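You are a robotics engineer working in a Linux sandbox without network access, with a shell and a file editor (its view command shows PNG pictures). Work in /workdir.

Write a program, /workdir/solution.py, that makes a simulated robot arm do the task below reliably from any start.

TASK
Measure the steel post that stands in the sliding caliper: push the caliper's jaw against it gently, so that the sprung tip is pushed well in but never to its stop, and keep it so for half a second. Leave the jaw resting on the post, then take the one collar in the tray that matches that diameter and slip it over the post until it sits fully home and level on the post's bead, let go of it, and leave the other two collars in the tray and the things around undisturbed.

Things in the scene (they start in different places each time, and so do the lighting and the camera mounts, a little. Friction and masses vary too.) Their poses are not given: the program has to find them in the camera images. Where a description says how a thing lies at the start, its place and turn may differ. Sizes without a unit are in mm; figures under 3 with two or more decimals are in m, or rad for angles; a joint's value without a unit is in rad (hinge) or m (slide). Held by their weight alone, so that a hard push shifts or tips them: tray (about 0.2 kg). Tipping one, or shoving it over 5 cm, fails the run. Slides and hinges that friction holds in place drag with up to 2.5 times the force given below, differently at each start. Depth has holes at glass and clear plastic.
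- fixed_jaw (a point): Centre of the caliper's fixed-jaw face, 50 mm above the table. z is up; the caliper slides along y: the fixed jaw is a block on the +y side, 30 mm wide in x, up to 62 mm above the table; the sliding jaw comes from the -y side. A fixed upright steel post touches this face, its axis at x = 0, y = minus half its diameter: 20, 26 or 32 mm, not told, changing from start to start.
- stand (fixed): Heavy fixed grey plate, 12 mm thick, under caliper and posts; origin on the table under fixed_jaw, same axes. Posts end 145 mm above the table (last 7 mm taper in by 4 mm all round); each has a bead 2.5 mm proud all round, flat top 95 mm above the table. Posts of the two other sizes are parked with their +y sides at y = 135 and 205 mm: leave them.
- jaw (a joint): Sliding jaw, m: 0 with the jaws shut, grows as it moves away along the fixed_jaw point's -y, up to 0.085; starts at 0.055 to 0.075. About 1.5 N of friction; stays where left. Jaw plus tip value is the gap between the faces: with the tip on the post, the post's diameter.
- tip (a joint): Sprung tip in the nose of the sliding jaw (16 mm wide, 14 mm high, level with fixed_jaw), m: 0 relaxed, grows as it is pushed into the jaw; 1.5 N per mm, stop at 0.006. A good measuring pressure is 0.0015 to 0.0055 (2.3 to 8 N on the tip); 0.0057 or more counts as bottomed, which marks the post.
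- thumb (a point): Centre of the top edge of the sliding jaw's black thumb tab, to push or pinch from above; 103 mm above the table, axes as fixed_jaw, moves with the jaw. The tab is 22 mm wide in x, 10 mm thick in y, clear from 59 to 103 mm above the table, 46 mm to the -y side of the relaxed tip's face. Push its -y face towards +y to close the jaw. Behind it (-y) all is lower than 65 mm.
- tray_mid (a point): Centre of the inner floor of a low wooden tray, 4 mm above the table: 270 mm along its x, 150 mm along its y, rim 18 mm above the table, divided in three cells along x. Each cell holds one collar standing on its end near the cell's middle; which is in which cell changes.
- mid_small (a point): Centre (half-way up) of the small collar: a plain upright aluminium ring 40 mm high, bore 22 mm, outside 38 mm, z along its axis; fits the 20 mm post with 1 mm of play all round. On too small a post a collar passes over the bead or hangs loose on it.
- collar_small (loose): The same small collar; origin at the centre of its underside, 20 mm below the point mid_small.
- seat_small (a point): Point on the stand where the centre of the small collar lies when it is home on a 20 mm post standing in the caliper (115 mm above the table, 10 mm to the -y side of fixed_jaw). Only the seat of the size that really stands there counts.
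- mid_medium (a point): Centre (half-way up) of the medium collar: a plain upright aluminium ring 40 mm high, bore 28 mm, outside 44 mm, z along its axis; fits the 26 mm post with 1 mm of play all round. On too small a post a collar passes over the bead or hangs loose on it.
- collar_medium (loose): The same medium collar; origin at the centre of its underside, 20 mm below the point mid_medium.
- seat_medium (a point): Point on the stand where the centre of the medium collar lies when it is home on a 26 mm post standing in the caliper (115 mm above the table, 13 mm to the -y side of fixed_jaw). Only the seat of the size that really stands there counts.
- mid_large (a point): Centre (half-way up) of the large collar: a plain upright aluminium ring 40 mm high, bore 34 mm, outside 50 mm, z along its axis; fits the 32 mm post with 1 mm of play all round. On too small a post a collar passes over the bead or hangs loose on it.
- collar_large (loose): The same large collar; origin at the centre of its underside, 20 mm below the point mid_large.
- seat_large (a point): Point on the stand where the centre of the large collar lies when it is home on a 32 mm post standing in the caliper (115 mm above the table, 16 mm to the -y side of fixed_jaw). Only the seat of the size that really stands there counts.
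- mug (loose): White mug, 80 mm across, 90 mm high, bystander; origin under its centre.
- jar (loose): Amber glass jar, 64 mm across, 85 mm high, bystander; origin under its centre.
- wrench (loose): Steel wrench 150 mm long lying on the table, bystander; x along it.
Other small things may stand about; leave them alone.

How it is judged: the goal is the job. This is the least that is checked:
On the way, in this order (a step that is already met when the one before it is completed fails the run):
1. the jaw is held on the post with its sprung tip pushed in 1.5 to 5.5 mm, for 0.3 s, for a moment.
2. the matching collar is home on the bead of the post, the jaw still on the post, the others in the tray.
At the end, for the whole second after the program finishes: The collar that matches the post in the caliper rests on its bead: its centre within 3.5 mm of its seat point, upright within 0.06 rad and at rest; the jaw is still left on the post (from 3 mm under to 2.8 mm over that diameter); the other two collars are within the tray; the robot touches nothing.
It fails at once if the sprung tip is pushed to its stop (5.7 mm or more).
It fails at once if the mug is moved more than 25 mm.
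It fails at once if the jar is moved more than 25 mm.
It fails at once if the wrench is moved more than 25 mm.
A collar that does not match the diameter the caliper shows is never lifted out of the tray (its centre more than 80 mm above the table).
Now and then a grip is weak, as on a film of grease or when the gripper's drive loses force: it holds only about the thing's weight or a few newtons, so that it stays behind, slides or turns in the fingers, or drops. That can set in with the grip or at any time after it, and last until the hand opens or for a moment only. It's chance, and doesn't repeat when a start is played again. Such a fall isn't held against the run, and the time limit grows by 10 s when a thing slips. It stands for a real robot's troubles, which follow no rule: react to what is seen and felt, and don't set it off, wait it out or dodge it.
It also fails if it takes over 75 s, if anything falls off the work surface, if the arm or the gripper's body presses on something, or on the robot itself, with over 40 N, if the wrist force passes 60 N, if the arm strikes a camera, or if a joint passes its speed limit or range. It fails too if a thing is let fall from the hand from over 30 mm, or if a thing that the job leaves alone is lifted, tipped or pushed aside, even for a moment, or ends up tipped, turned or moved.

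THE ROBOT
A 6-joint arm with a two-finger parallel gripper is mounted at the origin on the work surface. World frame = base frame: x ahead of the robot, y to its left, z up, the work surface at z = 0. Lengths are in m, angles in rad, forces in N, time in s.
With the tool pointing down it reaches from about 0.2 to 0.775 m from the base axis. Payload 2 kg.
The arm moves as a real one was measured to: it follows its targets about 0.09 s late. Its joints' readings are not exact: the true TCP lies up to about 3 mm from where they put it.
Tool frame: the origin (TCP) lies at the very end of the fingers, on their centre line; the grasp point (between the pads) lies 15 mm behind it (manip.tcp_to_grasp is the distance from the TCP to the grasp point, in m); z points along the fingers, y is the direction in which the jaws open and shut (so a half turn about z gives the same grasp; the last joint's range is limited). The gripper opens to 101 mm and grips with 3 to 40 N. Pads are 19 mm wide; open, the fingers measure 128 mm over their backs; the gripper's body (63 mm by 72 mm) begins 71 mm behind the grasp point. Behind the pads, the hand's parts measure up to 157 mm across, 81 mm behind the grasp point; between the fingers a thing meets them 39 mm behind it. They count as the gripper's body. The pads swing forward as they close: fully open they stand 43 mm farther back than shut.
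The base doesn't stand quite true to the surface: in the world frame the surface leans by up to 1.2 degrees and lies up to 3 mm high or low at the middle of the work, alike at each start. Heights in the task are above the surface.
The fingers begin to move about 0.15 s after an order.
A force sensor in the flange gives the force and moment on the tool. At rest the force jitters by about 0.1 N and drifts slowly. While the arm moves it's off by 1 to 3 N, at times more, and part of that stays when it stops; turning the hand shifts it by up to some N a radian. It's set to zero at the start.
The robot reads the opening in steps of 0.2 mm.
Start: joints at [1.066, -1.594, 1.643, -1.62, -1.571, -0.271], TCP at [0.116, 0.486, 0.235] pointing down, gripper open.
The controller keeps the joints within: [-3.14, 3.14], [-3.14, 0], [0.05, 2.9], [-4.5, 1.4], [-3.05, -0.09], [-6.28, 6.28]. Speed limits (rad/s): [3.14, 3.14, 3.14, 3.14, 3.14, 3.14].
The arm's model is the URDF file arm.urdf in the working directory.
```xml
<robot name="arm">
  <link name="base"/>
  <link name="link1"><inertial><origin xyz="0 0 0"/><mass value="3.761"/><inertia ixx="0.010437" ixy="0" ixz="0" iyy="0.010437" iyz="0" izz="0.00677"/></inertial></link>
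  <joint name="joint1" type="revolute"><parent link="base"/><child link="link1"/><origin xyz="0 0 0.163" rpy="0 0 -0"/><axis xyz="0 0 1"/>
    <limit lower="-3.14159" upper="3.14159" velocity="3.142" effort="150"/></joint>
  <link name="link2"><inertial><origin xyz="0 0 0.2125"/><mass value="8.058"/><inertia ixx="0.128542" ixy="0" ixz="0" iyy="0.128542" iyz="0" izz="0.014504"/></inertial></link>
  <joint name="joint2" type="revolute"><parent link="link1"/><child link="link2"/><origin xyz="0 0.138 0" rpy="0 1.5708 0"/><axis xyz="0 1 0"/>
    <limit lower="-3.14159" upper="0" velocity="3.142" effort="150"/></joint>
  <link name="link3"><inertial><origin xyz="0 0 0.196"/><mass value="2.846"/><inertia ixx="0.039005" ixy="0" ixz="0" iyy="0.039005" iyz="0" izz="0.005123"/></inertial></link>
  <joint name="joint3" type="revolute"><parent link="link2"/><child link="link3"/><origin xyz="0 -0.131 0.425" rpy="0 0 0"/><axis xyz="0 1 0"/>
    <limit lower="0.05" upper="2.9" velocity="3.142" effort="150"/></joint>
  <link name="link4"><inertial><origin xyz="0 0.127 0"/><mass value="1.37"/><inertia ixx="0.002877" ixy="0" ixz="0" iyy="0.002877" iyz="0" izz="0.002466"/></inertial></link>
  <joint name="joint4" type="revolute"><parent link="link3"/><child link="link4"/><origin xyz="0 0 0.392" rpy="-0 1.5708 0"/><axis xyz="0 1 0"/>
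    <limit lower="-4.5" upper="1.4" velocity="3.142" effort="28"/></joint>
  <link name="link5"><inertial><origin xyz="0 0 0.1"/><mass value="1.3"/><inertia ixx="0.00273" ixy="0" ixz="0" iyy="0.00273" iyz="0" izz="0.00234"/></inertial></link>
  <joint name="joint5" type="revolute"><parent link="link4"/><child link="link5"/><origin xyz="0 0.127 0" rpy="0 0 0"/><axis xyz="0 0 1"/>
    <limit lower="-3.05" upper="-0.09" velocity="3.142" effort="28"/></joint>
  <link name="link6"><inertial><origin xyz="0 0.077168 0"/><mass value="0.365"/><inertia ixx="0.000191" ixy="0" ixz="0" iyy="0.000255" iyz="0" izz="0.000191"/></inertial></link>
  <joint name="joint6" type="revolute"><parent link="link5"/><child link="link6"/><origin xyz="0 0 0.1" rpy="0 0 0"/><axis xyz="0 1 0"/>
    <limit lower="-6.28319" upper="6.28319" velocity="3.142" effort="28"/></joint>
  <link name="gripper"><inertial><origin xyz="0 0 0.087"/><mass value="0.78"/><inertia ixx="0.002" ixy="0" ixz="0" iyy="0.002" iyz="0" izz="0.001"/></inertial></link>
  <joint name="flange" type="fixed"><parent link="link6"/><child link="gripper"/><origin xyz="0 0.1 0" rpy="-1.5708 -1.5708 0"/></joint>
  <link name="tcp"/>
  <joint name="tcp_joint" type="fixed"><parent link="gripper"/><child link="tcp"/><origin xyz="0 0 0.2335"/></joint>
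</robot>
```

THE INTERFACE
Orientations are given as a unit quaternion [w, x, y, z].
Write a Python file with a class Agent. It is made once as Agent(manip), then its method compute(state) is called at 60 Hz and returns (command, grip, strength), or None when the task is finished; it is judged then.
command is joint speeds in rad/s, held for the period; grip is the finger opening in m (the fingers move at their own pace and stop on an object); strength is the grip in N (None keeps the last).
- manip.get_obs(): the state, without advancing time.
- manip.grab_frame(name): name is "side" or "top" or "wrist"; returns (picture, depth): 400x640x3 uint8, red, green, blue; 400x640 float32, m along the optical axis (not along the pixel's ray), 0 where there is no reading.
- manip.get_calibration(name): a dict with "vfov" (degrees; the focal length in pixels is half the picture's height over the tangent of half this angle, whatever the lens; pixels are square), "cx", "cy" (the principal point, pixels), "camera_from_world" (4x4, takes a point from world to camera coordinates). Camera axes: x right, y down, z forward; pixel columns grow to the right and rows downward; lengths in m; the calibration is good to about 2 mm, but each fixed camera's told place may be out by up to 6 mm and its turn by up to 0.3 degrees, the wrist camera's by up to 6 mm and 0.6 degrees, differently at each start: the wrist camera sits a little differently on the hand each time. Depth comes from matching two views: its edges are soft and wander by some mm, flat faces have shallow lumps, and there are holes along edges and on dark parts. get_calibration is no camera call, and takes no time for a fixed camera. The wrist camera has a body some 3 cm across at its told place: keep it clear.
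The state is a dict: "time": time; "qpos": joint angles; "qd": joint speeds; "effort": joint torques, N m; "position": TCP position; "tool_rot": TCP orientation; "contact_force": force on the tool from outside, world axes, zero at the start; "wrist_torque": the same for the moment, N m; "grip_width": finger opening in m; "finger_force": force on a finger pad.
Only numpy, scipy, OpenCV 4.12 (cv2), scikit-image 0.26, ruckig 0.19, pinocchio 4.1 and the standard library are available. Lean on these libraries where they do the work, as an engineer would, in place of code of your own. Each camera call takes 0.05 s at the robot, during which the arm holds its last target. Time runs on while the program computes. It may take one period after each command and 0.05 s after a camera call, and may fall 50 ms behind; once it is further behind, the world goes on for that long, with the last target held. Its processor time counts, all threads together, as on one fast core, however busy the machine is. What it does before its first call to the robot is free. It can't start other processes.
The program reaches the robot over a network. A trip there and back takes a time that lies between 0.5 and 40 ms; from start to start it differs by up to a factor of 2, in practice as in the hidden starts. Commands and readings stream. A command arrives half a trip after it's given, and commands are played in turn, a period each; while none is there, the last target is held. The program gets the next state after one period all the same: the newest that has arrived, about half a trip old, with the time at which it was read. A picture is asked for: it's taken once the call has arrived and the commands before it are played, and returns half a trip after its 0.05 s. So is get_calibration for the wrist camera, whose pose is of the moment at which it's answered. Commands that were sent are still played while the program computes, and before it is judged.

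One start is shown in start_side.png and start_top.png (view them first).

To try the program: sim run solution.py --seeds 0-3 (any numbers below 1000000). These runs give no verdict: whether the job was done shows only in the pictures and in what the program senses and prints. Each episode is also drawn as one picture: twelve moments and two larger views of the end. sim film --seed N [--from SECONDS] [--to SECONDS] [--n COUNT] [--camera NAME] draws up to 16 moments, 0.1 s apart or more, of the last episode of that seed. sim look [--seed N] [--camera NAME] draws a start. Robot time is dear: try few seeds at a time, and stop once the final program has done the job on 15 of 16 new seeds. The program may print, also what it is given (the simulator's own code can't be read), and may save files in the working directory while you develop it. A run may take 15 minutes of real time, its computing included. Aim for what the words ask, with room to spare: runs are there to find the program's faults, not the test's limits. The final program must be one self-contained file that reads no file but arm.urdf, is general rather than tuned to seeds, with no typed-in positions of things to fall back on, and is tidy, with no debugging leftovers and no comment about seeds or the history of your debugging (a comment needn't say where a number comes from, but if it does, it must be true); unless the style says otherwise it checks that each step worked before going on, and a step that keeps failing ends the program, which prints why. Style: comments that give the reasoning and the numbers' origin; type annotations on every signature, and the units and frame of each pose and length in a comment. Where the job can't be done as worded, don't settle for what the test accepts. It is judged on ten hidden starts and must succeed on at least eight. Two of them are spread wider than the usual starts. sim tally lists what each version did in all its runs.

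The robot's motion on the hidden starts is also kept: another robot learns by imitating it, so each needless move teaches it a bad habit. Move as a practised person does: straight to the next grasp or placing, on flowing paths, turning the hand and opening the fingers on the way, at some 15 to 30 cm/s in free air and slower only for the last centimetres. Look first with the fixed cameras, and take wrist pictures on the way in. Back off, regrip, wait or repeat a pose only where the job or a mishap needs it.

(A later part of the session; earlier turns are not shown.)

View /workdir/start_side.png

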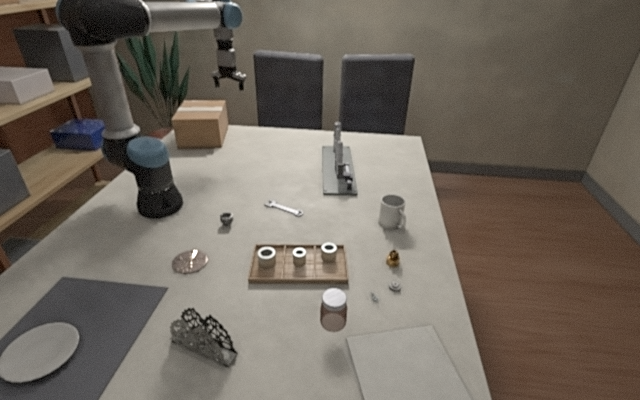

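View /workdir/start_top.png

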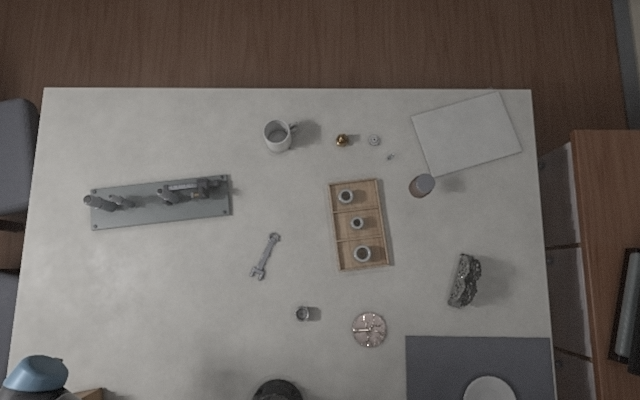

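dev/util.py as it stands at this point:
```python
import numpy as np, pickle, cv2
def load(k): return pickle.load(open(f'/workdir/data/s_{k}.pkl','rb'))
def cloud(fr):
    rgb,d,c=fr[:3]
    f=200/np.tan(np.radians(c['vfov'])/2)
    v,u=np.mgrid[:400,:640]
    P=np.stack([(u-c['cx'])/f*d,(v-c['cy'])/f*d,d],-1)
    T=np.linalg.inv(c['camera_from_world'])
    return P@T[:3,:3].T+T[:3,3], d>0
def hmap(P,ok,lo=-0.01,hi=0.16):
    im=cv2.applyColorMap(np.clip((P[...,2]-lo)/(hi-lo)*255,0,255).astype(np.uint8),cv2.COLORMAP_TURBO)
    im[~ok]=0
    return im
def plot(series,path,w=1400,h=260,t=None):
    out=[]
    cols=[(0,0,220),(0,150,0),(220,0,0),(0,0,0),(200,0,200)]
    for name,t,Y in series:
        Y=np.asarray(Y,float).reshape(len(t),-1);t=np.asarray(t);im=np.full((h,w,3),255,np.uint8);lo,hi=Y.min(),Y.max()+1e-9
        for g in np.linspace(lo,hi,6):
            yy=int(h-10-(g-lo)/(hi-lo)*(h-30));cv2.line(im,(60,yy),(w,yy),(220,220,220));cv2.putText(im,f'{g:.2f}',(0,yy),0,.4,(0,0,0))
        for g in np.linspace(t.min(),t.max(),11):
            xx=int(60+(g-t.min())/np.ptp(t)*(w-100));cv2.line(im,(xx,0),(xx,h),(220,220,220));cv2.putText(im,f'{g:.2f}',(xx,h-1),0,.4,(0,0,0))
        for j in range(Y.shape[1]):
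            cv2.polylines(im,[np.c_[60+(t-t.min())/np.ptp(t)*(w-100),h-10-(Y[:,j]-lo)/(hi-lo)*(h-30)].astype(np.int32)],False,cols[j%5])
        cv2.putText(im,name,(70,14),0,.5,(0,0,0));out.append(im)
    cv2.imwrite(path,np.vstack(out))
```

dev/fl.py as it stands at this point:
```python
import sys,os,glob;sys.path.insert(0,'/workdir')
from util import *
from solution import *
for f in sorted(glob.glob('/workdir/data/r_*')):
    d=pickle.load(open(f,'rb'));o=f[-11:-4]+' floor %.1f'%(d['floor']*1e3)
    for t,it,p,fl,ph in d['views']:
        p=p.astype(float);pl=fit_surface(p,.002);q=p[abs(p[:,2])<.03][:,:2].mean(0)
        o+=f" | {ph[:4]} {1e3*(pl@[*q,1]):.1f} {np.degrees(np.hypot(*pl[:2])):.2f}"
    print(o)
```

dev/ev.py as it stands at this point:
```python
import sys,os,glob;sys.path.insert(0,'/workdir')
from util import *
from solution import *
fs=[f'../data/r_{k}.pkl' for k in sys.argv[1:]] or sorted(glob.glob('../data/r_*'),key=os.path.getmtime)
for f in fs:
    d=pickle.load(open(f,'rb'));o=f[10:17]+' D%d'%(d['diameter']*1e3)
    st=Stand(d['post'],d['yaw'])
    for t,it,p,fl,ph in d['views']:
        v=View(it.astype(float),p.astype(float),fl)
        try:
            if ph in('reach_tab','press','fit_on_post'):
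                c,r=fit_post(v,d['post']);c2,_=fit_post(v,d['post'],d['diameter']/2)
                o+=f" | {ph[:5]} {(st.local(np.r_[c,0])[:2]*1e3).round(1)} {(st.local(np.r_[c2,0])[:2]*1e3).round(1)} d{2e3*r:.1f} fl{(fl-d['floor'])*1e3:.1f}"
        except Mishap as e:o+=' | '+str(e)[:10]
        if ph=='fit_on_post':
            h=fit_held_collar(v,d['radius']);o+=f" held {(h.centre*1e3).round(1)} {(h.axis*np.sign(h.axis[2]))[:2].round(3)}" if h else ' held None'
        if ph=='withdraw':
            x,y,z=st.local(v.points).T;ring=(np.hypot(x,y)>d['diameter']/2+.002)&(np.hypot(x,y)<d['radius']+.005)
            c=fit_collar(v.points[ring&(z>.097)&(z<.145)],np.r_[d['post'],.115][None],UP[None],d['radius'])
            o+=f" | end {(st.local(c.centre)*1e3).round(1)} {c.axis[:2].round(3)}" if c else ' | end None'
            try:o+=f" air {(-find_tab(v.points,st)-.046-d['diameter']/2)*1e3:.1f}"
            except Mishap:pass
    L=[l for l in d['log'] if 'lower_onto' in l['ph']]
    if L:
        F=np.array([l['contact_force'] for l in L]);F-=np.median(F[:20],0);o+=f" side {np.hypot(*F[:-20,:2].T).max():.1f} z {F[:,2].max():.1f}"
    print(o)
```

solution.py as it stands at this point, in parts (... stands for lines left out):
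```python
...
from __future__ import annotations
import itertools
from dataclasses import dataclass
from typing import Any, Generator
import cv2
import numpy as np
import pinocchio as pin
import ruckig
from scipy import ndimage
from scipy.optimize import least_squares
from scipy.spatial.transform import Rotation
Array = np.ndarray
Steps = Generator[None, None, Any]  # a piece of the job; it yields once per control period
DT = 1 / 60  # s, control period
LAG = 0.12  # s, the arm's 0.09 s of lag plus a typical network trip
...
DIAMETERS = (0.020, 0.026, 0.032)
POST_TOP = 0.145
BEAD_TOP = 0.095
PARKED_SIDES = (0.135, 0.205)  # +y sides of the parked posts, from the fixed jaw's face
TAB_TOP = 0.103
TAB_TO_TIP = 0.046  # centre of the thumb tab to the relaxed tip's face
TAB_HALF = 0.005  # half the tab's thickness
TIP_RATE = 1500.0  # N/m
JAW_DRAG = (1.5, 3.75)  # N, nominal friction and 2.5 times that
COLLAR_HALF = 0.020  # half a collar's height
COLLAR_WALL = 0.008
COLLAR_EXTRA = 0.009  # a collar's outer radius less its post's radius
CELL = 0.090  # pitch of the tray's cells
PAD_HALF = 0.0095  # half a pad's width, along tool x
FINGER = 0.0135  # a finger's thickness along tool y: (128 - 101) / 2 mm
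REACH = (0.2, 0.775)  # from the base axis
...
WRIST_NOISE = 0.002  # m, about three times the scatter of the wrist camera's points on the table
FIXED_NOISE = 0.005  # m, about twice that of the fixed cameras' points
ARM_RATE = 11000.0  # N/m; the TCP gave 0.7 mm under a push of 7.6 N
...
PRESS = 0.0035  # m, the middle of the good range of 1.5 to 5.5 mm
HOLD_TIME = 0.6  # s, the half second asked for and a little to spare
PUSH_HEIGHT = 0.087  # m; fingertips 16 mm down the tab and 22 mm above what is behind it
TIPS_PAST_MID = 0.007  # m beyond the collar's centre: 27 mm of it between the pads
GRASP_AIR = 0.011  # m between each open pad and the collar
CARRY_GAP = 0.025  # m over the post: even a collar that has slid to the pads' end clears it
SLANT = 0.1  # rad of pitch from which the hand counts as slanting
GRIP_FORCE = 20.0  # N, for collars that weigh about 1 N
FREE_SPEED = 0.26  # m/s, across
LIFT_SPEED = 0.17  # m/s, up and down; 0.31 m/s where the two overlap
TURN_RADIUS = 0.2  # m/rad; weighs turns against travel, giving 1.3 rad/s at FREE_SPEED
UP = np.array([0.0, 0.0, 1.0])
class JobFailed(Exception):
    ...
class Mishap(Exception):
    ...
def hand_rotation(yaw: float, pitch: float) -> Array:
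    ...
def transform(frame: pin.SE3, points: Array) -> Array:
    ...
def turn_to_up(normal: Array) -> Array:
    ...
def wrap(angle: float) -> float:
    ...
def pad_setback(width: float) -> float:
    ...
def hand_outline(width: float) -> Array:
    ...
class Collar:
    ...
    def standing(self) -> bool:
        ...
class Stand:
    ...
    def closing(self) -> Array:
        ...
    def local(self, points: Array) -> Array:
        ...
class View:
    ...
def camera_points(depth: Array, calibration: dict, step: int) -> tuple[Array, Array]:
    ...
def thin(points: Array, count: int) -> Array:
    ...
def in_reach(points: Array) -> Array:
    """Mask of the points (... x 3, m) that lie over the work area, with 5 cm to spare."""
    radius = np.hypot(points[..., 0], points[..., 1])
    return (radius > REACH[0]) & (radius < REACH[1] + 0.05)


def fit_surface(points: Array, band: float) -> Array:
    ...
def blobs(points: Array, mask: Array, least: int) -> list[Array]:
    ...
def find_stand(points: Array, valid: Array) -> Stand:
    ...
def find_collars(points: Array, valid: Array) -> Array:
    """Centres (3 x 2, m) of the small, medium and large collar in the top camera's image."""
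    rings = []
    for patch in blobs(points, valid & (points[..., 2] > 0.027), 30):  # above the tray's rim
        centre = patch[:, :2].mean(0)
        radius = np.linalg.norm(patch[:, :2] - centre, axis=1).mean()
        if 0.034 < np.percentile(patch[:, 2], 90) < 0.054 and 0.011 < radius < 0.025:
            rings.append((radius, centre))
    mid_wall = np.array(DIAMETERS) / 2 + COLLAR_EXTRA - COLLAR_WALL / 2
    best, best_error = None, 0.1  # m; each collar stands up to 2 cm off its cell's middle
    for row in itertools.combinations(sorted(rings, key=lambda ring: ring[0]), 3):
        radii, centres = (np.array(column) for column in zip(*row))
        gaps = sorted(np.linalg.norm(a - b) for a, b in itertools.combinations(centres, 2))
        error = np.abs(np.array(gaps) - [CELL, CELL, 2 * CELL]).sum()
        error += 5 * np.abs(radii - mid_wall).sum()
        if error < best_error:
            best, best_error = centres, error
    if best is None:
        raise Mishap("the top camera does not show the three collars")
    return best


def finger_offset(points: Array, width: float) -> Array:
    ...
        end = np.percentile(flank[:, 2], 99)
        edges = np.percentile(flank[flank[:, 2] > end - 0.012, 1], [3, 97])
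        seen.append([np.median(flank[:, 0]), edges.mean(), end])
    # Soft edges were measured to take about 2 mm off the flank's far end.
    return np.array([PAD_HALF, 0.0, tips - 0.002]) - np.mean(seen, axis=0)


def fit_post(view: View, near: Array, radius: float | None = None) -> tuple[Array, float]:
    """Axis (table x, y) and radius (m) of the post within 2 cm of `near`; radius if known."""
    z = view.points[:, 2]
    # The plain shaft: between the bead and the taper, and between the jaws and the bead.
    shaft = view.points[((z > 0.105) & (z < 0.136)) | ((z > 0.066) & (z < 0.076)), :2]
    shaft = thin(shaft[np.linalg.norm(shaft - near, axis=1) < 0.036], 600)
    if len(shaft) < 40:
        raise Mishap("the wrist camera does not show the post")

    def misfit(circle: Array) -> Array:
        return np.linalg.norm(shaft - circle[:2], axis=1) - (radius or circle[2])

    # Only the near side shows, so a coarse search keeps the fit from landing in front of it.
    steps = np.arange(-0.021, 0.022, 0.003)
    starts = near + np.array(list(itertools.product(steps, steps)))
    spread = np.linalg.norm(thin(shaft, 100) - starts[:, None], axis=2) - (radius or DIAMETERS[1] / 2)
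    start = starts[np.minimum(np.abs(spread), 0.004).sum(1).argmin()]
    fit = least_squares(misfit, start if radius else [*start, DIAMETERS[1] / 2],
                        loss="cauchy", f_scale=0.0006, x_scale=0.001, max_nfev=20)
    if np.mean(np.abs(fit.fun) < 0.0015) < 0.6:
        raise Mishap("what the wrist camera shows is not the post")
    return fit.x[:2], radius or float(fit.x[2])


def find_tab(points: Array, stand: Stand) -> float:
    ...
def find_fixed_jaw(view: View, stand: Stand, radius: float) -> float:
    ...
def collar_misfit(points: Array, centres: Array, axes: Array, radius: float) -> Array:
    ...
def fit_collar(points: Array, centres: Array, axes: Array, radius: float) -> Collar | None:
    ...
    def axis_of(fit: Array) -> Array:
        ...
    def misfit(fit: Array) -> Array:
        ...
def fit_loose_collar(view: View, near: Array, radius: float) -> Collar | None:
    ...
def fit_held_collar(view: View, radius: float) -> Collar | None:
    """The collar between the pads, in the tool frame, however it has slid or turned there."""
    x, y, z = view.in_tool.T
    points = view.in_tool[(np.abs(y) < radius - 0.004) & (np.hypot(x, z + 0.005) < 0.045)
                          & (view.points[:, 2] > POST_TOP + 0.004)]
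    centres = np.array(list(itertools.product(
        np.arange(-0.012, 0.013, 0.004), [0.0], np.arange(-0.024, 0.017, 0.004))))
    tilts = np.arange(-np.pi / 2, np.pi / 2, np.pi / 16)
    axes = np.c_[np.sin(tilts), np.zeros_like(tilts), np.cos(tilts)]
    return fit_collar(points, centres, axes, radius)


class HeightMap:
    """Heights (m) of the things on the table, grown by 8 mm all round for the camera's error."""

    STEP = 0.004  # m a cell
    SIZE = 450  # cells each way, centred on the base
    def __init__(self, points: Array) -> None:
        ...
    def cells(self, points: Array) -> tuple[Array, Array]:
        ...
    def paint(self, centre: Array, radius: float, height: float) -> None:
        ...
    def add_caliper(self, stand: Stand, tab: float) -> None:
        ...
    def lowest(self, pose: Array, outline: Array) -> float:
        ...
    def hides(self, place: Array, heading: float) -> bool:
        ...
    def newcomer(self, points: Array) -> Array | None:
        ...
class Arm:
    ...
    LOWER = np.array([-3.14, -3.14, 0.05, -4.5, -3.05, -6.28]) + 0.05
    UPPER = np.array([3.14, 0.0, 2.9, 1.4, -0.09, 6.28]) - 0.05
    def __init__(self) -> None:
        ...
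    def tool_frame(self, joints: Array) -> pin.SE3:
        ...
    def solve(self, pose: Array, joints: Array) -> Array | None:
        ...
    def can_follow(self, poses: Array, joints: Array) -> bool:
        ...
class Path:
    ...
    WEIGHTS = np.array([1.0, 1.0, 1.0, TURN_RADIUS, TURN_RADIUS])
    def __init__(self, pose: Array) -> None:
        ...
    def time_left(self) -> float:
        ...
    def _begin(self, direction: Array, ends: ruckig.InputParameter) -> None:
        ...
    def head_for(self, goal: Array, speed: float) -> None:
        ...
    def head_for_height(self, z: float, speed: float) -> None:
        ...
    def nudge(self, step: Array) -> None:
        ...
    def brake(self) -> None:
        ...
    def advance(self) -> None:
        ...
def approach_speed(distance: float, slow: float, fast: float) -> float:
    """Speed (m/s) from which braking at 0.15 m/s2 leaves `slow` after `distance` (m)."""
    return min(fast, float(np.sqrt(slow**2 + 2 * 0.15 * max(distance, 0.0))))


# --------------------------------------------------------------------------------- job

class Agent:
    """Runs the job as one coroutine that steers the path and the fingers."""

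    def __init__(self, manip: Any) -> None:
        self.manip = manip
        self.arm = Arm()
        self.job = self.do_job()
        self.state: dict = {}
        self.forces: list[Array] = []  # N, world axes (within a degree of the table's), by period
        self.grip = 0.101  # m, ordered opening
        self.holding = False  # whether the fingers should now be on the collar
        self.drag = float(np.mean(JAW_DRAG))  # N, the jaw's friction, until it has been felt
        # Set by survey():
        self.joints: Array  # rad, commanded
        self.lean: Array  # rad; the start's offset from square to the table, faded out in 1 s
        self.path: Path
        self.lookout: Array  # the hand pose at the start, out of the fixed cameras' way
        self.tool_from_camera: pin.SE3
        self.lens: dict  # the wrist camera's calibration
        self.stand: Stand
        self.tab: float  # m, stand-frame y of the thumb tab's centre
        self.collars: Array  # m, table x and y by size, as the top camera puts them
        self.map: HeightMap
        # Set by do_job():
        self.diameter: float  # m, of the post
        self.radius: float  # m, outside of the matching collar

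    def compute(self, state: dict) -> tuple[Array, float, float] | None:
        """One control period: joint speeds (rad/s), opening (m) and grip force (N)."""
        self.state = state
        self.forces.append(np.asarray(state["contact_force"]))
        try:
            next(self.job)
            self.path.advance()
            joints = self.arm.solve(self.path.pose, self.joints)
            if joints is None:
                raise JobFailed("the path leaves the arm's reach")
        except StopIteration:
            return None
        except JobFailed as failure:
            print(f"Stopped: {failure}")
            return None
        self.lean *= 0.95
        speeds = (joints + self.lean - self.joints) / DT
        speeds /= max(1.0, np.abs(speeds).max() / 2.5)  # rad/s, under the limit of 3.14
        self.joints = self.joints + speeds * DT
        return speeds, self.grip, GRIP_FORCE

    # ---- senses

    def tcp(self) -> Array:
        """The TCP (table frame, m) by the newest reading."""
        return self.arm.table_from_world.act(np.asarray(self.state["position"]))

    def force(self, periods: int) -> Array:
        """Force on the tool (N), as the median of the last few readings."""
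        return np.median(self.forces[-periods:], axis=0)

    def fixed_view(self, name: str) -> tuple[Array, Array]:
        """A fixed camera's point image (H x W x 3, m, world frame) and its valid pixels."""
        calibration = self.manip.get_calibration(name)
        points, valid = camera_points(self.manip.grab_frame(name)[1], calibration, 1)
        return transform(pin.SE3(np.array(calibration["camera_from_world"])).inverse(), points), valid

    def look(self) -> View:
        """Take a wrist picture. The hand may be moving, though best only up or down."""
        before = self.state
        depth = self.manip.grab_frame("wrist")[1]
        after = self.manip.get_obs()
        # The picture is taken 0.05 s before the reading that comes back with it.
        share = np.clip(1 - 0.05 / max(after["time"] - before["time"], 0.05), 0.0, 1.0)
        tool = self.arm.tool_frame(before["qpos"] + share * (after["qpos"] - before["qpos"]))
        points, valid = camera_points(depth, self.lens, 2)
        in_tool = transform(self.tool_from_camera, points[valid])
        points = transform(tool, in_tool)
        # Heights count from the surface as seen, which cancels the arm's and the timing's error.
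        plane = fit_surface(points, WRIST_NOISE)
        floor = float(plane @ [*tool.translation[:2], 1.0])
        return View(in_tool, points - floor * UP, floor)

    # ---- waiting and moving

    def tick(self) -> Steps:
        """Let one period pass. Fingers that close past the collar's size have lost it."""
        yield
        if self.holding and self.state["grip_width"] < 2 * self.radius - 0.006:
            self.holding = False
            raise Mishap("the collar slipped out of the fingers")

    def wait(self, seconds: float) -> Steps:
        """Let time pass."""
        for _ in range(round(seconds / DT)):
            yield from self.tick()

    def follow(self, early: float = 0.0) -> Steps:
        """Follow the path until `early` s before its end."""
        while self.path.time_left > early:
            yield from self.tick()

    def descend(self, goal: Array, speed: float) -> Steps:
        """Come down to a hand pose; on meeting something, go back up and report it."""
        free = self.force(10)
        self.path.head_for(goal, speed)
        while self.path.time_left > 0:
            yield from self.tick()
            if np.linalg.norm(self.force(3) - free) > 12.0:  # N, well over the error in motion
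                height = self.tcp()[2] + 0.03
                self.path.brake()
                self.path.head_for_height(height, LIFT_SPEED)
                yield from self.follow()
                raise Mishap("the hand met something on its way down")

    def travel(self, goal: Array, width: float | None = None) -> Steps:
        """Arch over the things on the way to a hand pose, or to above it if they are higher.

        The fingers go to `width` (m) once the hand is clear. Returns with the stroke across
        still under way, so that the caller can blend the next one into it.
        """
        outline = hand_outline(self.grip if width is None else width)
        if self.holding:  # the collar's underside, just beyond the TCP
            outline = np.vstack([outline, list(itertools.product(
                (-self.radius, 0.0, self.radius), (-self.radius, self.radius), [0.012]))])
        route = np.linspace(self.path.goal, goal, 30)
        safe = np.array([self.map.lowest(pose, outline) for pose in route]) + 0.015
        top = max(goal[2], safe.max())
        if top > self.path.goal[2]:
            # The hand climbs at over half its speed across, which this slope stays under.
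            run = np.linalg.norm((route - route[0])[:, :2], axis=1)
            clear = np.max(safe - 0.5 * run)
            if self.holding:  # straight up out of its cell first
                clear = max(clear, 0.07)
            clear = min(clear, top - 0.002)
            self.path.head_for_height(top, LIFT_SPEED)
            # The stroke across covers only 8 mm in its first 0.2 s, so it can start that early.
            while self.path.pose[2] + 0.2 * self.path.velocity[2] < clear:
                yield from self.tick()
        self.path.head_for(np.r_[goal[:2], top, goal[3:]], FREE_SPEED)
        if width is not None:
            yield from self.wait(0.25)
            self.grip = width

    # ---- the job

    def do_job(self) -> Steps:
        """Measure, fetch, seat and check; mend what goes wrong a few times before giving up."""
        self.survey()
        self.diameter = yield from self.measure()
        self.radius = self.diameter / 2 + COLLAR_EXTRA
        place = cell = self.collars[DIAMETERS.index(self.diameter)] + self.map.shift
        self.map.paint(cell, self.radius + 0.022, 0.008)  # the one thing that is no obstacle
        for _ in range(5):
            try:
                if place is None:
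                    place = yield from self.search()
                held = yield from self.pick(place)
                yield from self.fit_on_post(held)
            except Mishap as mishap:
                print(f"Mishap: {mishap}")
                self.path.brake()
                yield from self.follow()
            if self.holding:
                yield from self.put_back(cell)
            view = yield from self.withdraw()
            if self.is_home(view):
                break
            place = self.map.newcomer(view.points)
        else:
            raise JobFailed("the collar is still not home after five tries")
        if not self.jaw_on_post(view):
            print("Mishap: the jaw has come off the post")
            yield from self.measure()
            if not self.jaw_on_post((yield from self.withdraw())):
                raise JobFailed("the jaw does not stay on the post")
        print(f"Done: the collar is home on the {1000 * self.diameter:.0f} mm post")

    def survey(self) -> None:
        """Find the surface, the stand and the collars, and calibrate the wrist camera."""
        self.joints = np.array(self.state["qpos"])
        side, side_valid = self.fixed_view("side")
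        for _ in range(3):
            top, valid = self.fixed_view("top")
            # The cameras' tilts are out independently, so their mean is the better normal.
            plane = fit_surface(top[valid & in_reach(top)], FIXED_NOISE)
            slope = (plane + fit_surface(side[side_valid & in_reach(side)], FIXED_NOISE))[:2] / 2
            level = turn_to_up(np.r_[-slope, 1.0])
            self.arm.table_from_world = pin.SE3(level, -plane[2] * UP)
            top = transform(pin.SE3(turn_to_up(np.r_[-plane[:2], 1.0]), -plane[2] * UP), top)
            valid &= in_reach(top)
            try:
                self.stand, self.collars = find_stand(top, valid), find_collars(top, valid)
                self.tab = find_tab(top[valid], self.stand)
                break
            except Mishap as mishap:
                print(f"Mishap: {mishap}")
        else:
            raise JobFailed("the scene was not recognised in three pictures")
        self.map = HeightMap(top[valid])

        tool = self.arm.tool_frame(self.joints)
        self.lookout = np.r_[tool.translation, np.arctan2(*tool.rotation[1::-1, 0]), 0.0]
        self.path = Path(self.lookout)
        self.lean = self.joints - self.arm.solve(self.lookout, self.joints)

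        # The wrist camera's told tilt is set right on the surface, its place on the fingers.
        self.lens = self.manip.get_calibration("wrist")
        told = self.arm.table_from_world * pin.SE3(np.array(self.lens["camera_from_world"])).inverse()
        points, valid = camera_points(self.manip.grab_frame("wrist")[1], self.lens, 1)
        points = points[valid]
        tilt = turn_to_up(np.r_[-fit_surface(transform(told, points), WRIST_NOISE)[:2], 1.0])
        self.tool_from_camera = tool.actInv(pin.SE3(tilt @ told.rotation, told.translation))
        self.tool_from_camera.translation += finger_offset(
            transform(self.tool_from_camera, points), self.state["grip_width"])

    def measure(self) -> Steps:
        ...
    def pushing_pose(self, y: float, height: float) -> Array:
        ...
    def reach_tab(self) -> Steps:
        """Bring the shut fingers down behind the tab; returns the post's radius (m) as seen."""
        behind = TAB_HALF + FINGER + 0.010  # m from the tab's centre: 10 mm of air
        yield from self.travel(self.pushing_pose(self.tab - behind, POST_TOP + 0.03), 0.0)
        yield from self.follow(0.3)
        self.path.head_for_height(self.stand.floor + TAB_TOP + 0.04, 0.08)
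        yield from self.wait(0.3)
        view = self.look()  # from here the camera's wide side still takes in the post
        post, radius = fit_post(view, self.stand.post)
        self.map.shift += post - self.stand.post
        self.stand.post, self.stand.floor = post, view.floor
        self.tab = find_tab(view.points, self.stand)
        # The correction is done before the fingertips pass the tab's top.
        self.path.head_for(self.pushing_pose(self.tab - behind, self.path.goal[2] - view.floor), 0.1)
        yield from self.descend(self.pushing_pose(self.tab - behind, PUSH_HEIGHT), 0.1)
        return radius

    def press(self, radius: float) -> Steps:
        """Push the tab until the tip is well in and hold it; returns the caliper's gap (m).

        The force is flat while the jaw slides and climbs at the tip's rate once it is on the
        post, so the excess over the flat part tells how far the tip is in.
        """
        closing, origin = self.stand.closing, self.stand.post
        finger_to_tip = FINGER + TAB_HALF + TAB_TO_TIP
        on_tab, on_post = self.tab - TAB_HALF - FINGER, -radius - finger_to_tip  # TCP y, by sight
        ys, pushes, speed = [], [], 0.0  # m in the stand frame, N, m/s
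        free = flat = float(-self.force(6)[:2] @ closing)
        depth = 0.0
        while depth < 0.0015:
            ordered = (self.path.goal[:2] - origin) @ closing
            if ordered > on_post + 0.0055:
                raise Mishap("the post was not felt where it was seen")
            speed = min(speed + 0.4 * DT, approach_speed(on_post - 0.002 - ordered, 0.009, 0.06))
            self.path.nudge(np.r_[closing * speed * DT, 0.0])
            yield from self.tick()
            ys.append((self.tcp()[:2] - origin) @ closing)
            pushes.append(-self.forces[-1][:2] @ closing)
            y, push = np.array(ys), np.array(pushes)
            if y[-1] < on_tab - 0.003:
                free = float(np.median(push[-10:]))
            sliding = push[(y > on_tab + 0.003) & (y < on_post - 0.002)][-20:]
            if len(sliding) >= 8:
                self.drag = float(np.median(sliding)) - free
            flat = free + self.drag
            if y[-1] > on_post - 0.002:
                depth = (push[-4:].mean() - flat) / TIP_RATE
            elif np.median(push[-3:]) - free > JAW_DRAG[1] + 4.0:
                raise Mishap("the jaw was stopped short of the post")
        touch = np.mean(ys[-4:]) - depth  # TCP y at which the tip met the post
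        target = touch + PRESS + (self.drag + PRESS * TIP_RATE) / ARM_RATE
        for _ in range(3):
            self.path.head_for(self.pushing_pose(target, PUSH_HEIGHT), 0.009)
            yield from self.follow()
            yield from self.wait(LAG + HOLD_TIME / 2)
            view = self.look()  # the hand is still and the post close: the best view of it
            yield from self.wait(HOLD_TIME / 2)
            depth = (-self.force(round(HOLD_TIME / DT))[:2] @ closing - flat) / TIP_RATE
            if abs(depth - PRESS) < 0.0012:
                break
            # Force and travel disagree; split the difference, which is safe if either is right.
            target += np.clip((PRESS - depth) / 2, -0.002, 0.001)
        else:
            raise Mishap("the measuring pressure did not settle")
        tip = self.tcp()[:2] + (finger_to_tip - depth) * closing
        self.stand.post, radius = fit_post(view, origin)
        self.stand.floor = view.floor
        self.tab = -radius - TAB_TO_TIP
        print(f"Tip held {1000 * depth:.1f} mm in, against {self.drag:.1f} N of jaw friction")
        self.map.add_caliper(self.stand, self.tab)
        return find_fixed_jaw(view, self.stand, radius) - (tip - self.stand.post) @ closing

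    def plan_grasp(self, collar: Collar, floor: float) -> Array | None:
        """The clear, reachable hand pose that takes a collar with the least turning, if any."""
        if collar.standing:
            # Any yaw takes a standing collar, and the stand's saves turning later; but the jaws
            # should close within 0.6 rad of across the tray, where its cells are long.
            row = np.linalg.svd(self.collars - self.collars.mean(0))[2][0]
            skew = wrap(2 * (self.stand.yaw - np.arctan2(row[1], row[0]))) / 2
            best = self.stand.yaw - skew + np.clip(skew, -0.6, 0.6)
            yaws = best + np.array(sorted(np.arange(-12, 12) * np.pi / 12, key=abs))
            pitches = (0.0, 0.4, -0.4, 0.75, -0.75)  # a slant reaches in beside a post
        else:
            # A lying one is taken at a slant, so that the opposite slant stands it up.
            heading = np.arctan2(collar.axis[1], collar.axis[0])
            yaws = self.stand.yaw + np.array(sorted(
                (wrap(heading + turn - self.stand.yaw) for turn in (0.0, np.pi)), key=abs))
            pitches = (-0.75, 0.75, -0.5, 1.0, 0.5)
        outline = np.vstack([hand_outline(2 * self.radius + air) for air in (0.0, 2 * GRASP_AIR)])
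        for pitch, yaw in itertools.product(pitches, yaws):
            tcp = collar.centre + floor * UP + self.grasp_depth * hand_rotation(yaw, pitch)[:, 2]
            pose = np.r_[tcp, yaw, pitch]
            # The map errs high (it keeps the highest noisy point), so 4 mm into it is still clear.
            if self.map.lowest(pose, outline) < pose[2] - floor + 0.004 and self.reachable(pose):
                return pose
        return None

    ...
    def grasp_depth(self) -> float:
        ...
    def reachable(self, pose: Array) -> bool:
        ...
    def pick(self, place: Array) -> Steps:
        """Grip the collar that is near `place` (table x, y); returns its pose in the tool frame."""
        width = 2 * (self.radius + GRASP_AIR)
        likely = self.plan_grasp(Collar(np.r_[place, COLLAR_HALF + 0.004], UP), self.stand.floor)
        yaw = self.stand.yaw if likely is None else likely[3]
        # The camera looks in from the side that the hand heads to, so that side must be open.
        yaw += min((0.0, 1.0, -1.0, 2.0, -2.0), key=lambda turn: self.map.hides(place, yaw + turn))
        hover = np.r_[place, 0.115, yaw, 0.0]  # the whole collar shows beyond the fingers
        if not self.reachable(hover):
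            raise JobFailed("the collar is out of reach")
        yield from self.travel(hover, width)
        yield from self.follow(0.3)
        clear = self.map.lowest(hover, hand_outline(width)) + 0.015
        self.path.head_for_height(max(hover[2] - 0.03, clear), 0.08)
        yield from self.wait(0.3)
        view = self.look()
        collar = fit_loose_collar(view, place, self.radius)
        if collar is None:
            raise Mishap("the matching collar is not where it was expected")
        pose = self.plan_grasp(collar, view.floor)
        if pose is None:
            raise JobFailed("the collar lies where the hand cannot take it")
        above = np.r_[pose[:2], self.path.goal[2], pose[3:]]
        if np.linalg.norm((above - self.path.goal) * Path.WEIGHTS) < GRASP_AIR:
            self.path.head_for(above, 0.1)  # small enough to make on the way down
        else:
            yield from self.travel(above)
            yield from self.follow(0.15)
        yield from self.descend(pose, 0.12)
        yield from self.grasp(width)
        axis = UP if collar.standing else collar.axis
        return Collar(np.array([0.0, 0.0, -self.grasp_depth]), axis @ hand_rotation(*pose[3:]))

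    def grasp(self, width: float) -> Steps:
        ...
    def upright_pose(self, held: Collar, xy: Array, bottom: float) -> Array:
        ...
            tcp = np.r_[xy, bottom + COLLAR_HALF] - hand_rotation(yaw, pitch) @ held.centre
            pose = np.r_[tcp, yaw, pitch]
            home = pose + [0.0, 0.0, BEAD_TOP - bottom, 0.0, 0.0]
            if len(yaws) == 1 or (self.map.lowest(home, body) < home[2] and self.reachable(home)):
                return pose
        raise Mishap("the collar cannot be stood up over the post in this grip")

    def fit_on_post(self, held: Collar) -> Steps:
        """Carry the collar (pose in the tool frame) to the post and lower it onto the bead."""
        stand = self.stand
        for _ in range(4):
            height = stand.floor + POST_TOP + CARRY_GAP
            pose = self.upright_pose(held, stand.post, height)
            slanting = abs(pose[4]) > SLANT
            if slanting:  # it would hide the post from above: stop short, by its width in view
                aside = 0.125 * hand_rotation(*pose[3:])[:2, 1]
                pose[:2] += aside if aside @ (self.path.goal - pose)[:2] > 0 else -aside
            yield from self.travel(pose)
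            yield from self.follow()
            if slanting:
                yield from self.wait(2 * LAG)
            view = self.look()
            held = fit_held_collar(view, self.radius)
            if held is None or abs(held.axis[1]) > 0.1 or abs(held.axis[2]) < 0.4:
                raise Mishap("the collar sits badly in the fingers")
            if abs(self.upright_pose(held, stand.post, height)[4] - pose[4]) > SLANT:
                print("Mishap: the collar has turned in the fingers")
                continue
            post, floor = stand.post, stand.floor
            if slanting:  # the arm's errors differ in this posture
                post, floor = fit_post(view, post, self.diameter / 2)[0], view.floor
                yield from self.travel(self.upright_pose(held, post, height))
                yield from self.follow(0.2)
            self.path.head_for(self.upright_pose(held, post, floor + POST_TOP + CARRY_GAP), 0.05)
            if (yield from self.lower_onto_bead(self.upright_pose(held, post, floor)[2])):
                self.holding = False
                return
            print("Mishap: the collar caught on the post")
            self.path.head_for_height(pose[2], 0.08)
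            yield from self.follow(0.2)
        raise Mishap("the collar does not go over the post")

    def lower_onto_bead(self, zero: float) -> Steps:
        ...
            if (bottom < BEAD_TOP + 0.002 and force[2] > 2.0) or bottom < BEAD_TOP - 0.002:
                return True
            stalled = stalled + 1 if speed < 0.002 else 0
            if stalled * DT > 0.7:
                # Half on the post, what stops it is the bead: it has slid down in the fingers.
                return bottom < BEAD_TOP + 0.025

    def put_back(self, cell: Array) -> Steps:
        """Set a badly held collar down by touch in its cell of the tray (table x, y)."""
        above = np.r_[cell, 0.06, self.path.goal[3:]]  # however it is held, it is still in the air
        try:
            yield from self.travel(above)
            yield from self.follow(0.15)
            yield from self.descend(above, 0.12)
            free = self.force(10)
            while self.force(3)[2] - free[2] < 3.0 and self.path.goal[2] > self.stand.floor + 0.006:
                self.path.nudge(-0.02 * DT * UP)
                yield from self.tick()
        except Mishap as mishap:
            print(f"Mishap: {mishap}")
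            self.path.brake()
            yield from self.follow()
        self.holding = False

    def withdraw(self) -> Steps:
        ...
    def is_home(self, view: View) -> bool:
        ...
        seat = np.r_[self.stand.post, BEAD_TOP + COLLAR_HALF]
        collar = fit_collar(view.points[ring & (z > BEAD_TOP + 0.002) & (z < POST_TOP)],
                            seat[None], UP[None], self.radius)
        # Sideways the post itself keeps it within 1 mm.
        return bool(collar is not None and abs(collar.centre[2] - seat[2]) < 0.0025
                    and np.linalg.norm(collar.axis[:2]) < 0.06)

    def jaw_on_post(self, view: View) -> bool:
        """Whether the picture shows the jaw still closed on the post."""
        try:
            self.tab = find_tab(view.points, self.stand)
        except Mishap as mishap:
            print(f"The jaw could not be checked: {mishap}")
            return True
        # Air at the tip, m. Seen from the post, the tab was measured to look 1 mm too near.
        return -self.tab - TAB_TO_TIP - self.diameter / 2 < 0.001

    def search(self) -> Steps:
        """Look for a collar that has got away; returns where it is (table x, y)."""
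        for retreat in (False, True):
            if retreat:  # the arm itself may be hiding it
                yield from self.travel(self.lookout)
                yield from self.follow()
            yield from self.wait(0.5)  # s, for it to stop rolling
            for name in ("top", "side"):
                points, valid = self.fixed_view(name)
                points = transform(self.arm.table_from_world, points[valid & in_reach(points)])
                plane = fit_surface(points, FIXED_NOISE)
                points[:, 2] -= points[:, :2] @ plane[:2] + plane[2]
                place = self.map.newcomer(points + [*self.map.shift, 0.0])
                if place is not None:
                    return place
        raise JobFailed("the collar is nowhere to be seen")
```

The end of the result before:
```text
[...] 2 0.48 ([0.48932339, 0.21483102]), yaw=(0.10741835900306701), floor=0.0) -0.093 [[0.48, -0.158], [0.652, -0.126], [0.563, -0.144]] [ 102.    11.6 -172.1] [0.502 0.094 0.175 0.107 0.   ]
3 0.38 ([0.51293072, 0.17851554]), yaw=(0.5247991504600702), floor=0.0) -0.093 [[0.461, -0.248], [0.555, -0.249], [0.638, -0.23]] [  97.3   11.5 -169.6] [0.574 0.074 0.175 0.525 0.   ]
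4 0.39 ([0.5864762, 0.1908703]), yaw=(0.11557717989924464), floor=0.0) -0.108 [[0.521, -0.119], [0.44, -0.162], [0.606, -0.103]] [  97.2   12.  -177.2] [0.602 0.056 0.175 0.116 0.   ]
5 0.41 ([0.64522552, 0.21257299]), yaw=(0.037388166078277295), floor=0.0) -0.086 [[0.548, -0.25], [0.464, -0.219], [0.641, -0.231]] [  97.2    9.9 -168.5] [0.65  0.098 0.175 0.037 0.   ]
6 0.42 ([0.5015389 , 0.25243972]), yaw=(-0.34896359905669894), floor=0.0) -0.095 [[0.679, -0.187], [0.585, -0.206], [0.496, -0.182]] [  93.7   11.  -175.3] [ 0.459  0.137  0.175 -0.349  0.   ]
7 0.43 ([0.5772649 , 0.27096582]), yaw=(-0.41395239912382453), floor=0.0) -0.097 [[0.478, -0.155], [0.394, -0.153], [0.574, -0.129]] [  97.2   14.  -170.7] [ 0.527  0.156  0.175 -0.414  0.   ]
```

```bash
cd /workdir; cat > dev/cb.py <<'E'
import sys,os,glob;sys.path.insert(0,'/workdir')
from util import *
from solution import *
fs=[(load(k)['top'][1],load(k)['top'][2]) for k in range(8)]
for k in('482_180','655_080'):
    d=pickle.load(open(f'/workdir/data/r_{k}.pkl','rb'));fs.append(([f for f in d['fr'] if f['name']=='top'][0]['depth'],d['cal']['top']))
for dep,c in fs:
    P,v=camera_points(dep,c,1);P=transform(pin.SE3(c['camera_from_world']).inverse(),P);v&=np.hypot(P[...,0],P[...,1])<1.02
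    pl=fit_surface(P[v],.005);P[...,2]-=P[...,:2]@pl[:2]+pl[2];o=''
    for p in blobs(P,v&(P[...,2]>.027),20):
        c=p[:,:2].mean(0);r=np.linalg.norm(p[:,:2]-c,axis=1);h=np.percentile(p[:,2],90)
        if h<.06 and r.mean()<.03:o+=f" | n{len(p)} h{h*1e3:.0f} r{r.mean()*1e3:.1f} in{np.mean(r<.5*r.mean()):.2f}"
    print(o)
E
python3 dev/cb.py
```

```text
 | n106 h39 r17.4 in0.00 | n86 h37 r14.6 in0.00 | n130 h39 r21.1 in0.00
 | n52 h36 r8.8 in0.08 | n107 h40 r17.8 in0.00 | n121 h39 r20.0 in0.00 | n92 h39 r14.8 in0.00
 | n47 h34 r8.4 in0.06 | n107 h39 r17.3 in0.00 | n131 h39 r21.6 in0.00 | n86 h38 r14.4 in0.00
 | n53 h36 r9.3 in0.08 | n131 h41 r20.6 in0.00 | n112 h40 r17.7 in0.00 | n92 h39 r14.3 in0.00 | n40 h48 r6.7 in0.17
 | n56 h34 r9.2 in0.11 | n132 h38 r21.1 in0.00 | n100 h39 r15.5 in0.00 | n113 h40 r17.5 in0.00
 | n49 h32 r8.9 in0.08 | n115 h39 r20.4 in0.00 | n97 h39 r15.1 in0.00 | n115 h38 r17.9 in0.00
 | n47 h35 r9.1 in0.06 | n100 h40 r15.1 in0.00 | n109 h40 r17.4 in0.00 | n110 h37 r19.3 in0.00
 | n53 h36 r9.1 in0.09 | n134 h39 r21.4 in0.00 | n80 h37 r13.6 in0.00 | n109 h37 r17.7 in0.00 | n26 h44 r4.5 in0.08
 | n59 h37 r10.2 in0.03 | n126 h39 r20.4 in0.00 | n72 h40 r13.3 in0.07 | n114 h37 r17.7 in0.00 | n46 h59 r6.4 in0.24
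 | n48 h37 r8.5 in0.12 | n100 h39 r16.1 in0.00 | n112 h40 r18.1 in0.00 | n122 h38 r20.5 in0.00
```

```bash
cd /workdir; python3 - <<'E'
s=open('solution.py').read()
def rep(a,b):
    global s
    assert s.count(a)==1,a
    s=s.replace(a,b)
rep('''that lie over the work area, with 5 cm to spare."""''','''over the work area, which the stand may stick out of."""''')
rep("REACH[1] + 0.05)","REACH[1] + 0.25)")
s=s.replace("in_reach(","in_work_area(")
rep("SIZE = 450 ","SIZE = 520 ")
rep("""        radius = np.linalg.norm(patch[:, :2] - centre, axis=1).mean()
        if 0.034 < np.percentile(patch[:, 2], 90) < 0.054 and 0.011 < radius < 0.025:
            rings.append((radius, centre))
""","""        spokes = np.linalg.norm(patch[:, :2] - centre, axis=1)
        radius = spokes.mean()
        if 0.032 < np.percentile(patch[:, 2], 90) < 0.054 and 0.011 < radius < 0.025:
            rings.append((radius, centre, np.mean(spokes < radius / 2)))  # the last: 1/9 if solid
""")
rep("radii, centres = (np.array","radii, centres, filled = (np.array")
rep("error += 5 * np.abs(radii - mid_wall).sum()","error += 5 * np.abs(radii - mid_wall).sum() + 0.2 * filled.sum()")
rep("best, best_error = None, 0.1  # m; each collar stands up to 2 cm off its cell's middle","best, best_error = None, 0.13  # m; a collar may stand a few cm off its cell's middle")
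# fit_post with the collar on
rep('''def fit_post(view: View, near: Array, radius: float | None = None) -> tuple[Array, float]:
    """Axis (table x, y) and radius (m) of the post within 2 cm of `near`; radius if known."""
    z = view.points[:, 2]
    # The plain shaft: between the bead and the taper, and between the jaws and the bead.
    shaft = view.points[((z > 0.105) & (z < 0.136)) | ((z > 0.066) & (z < 0.076)), :2]
''','''def fit_post(view: View, near: Array, bare: bool) -> tuple[Array, float]:
    """Axis (table x, y) and radius (m) of the post within 2 cm of `near`, bare or collared."""
    z = view.points[:, 2]
    # The plain shaft: between the jaws and the bead, and between the tab's top and the taper.
    shaft = view.points[((z > 0.066) & (z < 0.076)) | (bare & (z > 0.105) & (z < 0.136)), :2]
''')
rep("axis=1) - (radius or circle[2])","axis=1) - circle[2]")
rep("""    spread = np.linalg.norm(thin(shaft, 100) - starts[:, None], axis=2) - (radius or DIAMETERS[1] / 2)
    start = starts[np.minimum(np.abs(spread), 0.004).sum(1).argmin()]
    fit = least_squares(misfit, start if radius else [*start, DIAMETERS[1] / 2],
""","""    starts = np.array([(*start, size / 2) for start in starts for size in DIAMETERS])
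    spread = np.linalg.norm(thin(shaft, 100) - starts[:, None, :2], axis=2) - starts[:, 2:]
    fit = least_squares(misfit, starts[np.minimum(np.abs(spread), 0.004).sum(1).argmin()],
""")
rep("return fit.x[:2], radius or float(fit.x[2])","return fit.x[:2], float(fit.x[2])")
rep("fit_post(view, self.stand.post)","fit_post(view, self.stand.post, not self.seated)")
rep("fit_post(view, origin)","fit_post(view, origin, not self.seated)")
rep("fit_post(view, post, self.diameter / 2)[0]","fit_post(view, post, True)[0]")
rep("""        self.drag = float(np.mean""","""        self.seated = False  # whether the collar has been seen home
        self.drag = float(np.mean""")
a=s.index("        place = cell =");b=s.index("    def survey")
s=s[:a]+'''        place = self.claim_collar()
        for _ in range(5):
            try:
                if place is None:
                    place = yield from self.search()
                held = yield from self.pick(place)
                yield from self.fit_on_post(held)
            except Mishap as mishap:
                yield from self.halt(mishap)
            if self.holding:
                yield from self.put_back()
            view = yield from self.withdraw()
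            self.seated = self.is_home(view)
            if self.seated:
                break
            place = self.map.newcomer(view.points)
        else:
            raise JobFailed("the collar is still not home after five tries")
        if not (yield from self.jaw_on_post(view)):
            print("Mishap: the jaw has come off the post")
            yield from self.measure()
            view = yield from self.withdraw()
            if not (yield from self.jaw_on_post(view)):
                raise JobFailed("the jaw does not stay on the post")
        print(f"Done: the collar is home on the {1000 * self.diameter:.0f} mm post")

'''+s[b:]
rep("""    # ---- the job
""","""    def halt(self, mishap: Mishap) -> Steps:
        \"\"\"Say what went wrong and bring the hand to rest.\"\"\"
        print(f"Mishap: {mishap}")
        self.path.brake()
        while self.path.time_left > 0:
            yield  # not tick(): a second mishap must not cut the braking short

    # ---- the job
""")
rep("""            print(f"Mishap: {mishap}")
            self.path.brake()
            yield from self.follow()
        self.holding = False""","""            yield from self.halt(mishap)
        self.holding = False""")
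rep('''    def put_back(self, cell: Array) -> Steps:
        """Set a badly held collar down by touch in its cell of the tray (table x, y)."""
        above = np.r_[cell,''','''    def put_back(self) -> Steps:
        """Set a badly held collar down by touch in its cell of the tray."""
        above = np.r_[self.cell,''')
rep("""        self.radius: float  # m, outside of the matching collar
""","""        self.radius: float  # m, outside of the matching collar
        self.cell: Array  # m, table x and y at which that collar stood in the tray
""")
rep("""    def plan_grasp(""","""    def claim_collar(self) -> Array:
        \"\"\"Take the matching collar off the map of obstacles; returns its place (table x, y).\"\"\"
        self.cell = self.collars[DIAMETERS.index(self.diameter)] + self.map.shift
        self.map.paint(self.cell, self.radius + 0.022, 0.008)  # its blurred outline too
        return self.cell

    def correct_sizes(self, view: View) -> bool:
        \"\"\"If the claimed collar proves from close by to be another size, swap the two.\"\"\"
        wanted = DIAMETERS.index(self.diameter)
        for size, diameter in enumerate(DIAMETERS):
            radius = diameter / 2 + COLLAR_EXTRA
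            if size != wanted and fit_loose_collar(view, self.cell, radius) is not None:
                self.collars[[size, wanted]] = self.collars[[wanted, size]]
                self.map.paint(self.cell, radius + 0.008, 2 * COLLAR_HALF + 0.004)
                return True
        return False

    def plan_grasp(""")
rep("""        if collar is None:
            raise Mishap("the matching collar is not where""","""        if collar is None:
            if self.correct_sizes(view):
                print("Mishap: the top camera had mixed up two collars")
                return (yield from self.pick(self.claim_collar()))
            raise Mishap("the matching collar is not where""")
a=s.index("    def jaw_on_post");b=s.index("    def search")
s=s[:a]+'''    def jaw_on_post(self, view: View) -> Steps:
        """Returns whether the jaw is still closed on the post, by this picture if it shows."""
        if abs(self.path.goal[4]) > SLANT:  # a slanting hand hides the tab
            yield from self.travel(self.pushing_pose(0.0, POST_TOP + 0.03))
            yield from self.follow()
            yield from self.wait(LAG)
            view = self.look()
        self.tab = find_tab(view.points, self.stand)
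        # Air at the tip, m. Seen from the post, the tab was measured to look 1 mm too near.
        return -self.tab - TAB_TO_TIP - self.diameter / 2 < 0.001

'''+s[b:]
rep("except JobFailed as failure:","except (JobFailed, Mishap) as failure:")
open('solution.py','w').write(s)
E
sed -i "s/c,r=fit_post(v,d\['post'\]);c2,_=fit_post(v,d\['post'\],d\['diameter'\]\/2)/c,r=fit_post(v,d['post']+[.01,-.012],True);c2=fit_post(v,d['post'],False)[0] if ph!='fit_on_post' else c/" dev/ev.py
cat > dev/mg.py <<'E'
import sys,os,glob;sys.path.insert(0,'/workdir')
from util import *
import solution as S
from solution import *
ls=S.least_squares
def spy(*a,**k):
    global last;last=ls(*a,**k);return last
S.least_squares=spy
for f in sorted(glob.glob('/workdir/data/r_*')):
    d=pickle.load(open(f,'rb'));o=f[-11:-4];R=d['radius'];st=Stand(d['post'],d['yaw'])
    cell=d['collars'][DIAMETERS.index(d['diameter'])]+d['shift'];seen=set()
    for t,it,p,fl,ph in d['views']:
        if ph in seen:continue
        seen.add(ph);v=View(it.astype(float),p.astype(float),fl)
        if ph=='pick':
            others=[fit_loose_collar(v,cell,D/2+.009) is not None for D in DIAMETERS if D!=d['diameter']]
            c=fit_loose_collar(v,cell,R);o+=f" others{others} off{((c.centre[:2]-cell)*1e3).round(0)} z{c.centre[2]*1e3:.1f}"
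        elif ph=='fit_on_post':c=fit_held_collar(v,R)
        elif ph=='withdraw':
            x,y,z=st.local(v.points).T;ring=(np.hypot(x,y)>d['diameter']/2+.002)&(np.hypot(x,y)<R+.005)
            c=fit_collar(v.points[ring&(z>.097)&(z<.145)],np.r_[d['post'],.115][None],UP[None],R)
        else:continue
        if c:cl=last.fun[last.fun<.005];o+=f" | {ph[:4]} dR{(last.x[5]-R)*1e3:+.1f} in{np.mean(abs(cl)<.0015):.2f} cl{len(cl)/len(last.fun):.2f}"
    print(o)
E
python3 dev/mg.py; cd dev; python3 ev.py | cut -c1-150
```

```text
363_281 others[True, False] off[-1. -4.] z22.8 | pick dR-0.3 in0.98 cl0.99
460_247 others[False, False] off[-2. -4.] z23.3 | pick dR-0.1 in0.98 cl1.00 | fit_ dR-0.1 in0.99 cl0.99 | with dR-0.5 in1.00 cl1.00
478_153 others[False, False] off[-6.  1.] z23.2 | pick dR-0.1 in0.98 cl0.99 | fit_ dR-0.2 in1.00 cl0.99
479_157 others[False, True] off[-1. -1.] z22.7 | pick dR-0.2 in0.98 cl0.99 | fit_ dR-0.1 in0.99 cl1.00 | with dR-0.4 in1.00 cl1.00
482_180 others[False, False] off[-3.  0.] z23.3 | pick dR-0.2 in0.98 cl0.99 | fit_ dR-0.1 in1.00 cl0.99 | with dR-0.7 in0.99 cl1.00
498_192 others[True, False] off[ 3. -2.] z23.3 | pick dR-0.1 in0.98 cl0.99 | fit_ dR-0.1 in0.99 cl1.00
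520_119 others[True, False] off[ 0. -3.] z22.6 | pick dR-0.1 in0.98 cl0.99 | fit_ dR-0.3 in0.99 cl0.99 | with dR-0.5 in0.99 cl1.00
548_250 others[False, True] off[-4. -1.] z23.3 | pick dR-0.1 in0.98 cl0.99 | fit_ dR-0.1 in1.00 cl1.00 | with dR-0.6 in0.98 cl1.00
655_080 others[True, False] off[-2. -0.] z23.1 | pick dR-0.2 in0.98 cl1.00 | fit_ dR-0.2 in0.99 cl0.99 | with dR-1.1 in1.00 cl1.00
679_187 others[False, False] off[ 1. -4.] z22.7 | pick dR-0.2 in0.97 cl0.99 | fit_ dR-0.2 in1.00 cl1.00
482_180 D32 | reach [ 0.4 -0.3] [-0.3  0.4] d30.9 fl-0.0 | press [-0.1  0. ] [-0.6  0.5] d31.6 fl0.0 | fit_o [-1.2 -0.5] [-1.2 -0.5] d30.6 fl0.3 held 
655_080 D20 | reach [0.5 0. ] [ 0.8 -0.4] d19.2 fl0.0 | press [-0.  0.] [ 0.2 -0.2] d19.1 fl0.0 | fit_o [-1.2 -0.2] [-1.2 -0.2] d19.3 fl0.1 held [  0.
363_281 D20 | reach [ 0.1 -0.1] [0.6 0.6] d19.0 fl-0.5 | press [-0. -0.] [-0.4  0.2] d19.0 fl0.0 | end None air -3.5 | end None air -2.6
479_157 D32 | reach [ 0.3 -0. ] [ 0.5 -0.7] d32.1 fl-0.2 | press [0. 0.] [ 0.3 -0.2] d31.3 fl0.0 | fit_o [-2.  -0.2] [-2.  -0.2] d33.0 fl0.2 held [0.1
520_119 D20 | reach [0.1 0.2] [-0.   0.7] d19.4 fl0.1 | press [-0.  0.] [-1.5  1.2] d19.5 fl0.0 | fit_o [-1.4 -0.2] [-1.4 -0.2] d20.5 fl0.0 held [  0.
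548_250 D32 | reach [-2.8 -2.2] [-2.5 -1.9] d31.8 fl-0.9 | press [-2.6 -1.9] [-2.8 -2.1] d31.3 fl0.0 | fit_o [-3.7 -2.8] [-3.7 -2.8] d31.0 fl0.4 held 
460_247 D32 | reach [ 0.  -0.1] [-0.9  1.3] d31.1 fl-0.4 | press [0. 0.] [-0.1  0.4] d31.0 fl0.0 | fit_o [-3.4 -0.3] [-3.4 -0.3] d34.0 fl0.1 held [  1
478_153 D32 | reach [-0.1 -0.3] [-0.2 -0.4] d31.4 fl-0.9 | press [-0.  0.] [-0.1 -0. ] d31.3 fl0.0 | end None | fit_o [-0.2 -0.6] [-0.2 -0.6] d30.3 fl
498_192 D26 | reach [0.4 0.2] [0.8 0. ] d25.1 fl0.0 | press [ 0. -0.] [0.2 0.2] d25.7 fl0.0 | end None air -3.4 | fit_o [ 1.  -0.7] [ 1.  -0.7] d26.1 
679_187 D26 | reach [ 0.7 -0.2] [0.1 0.8] d25.5 fl-0.8 | press [0. 0.] [0.1 0.1] d25.6 fl0.0 | end None air -3.1 | fit_o [-0.1  1.7] [-0.1  1.7] d24.9
```

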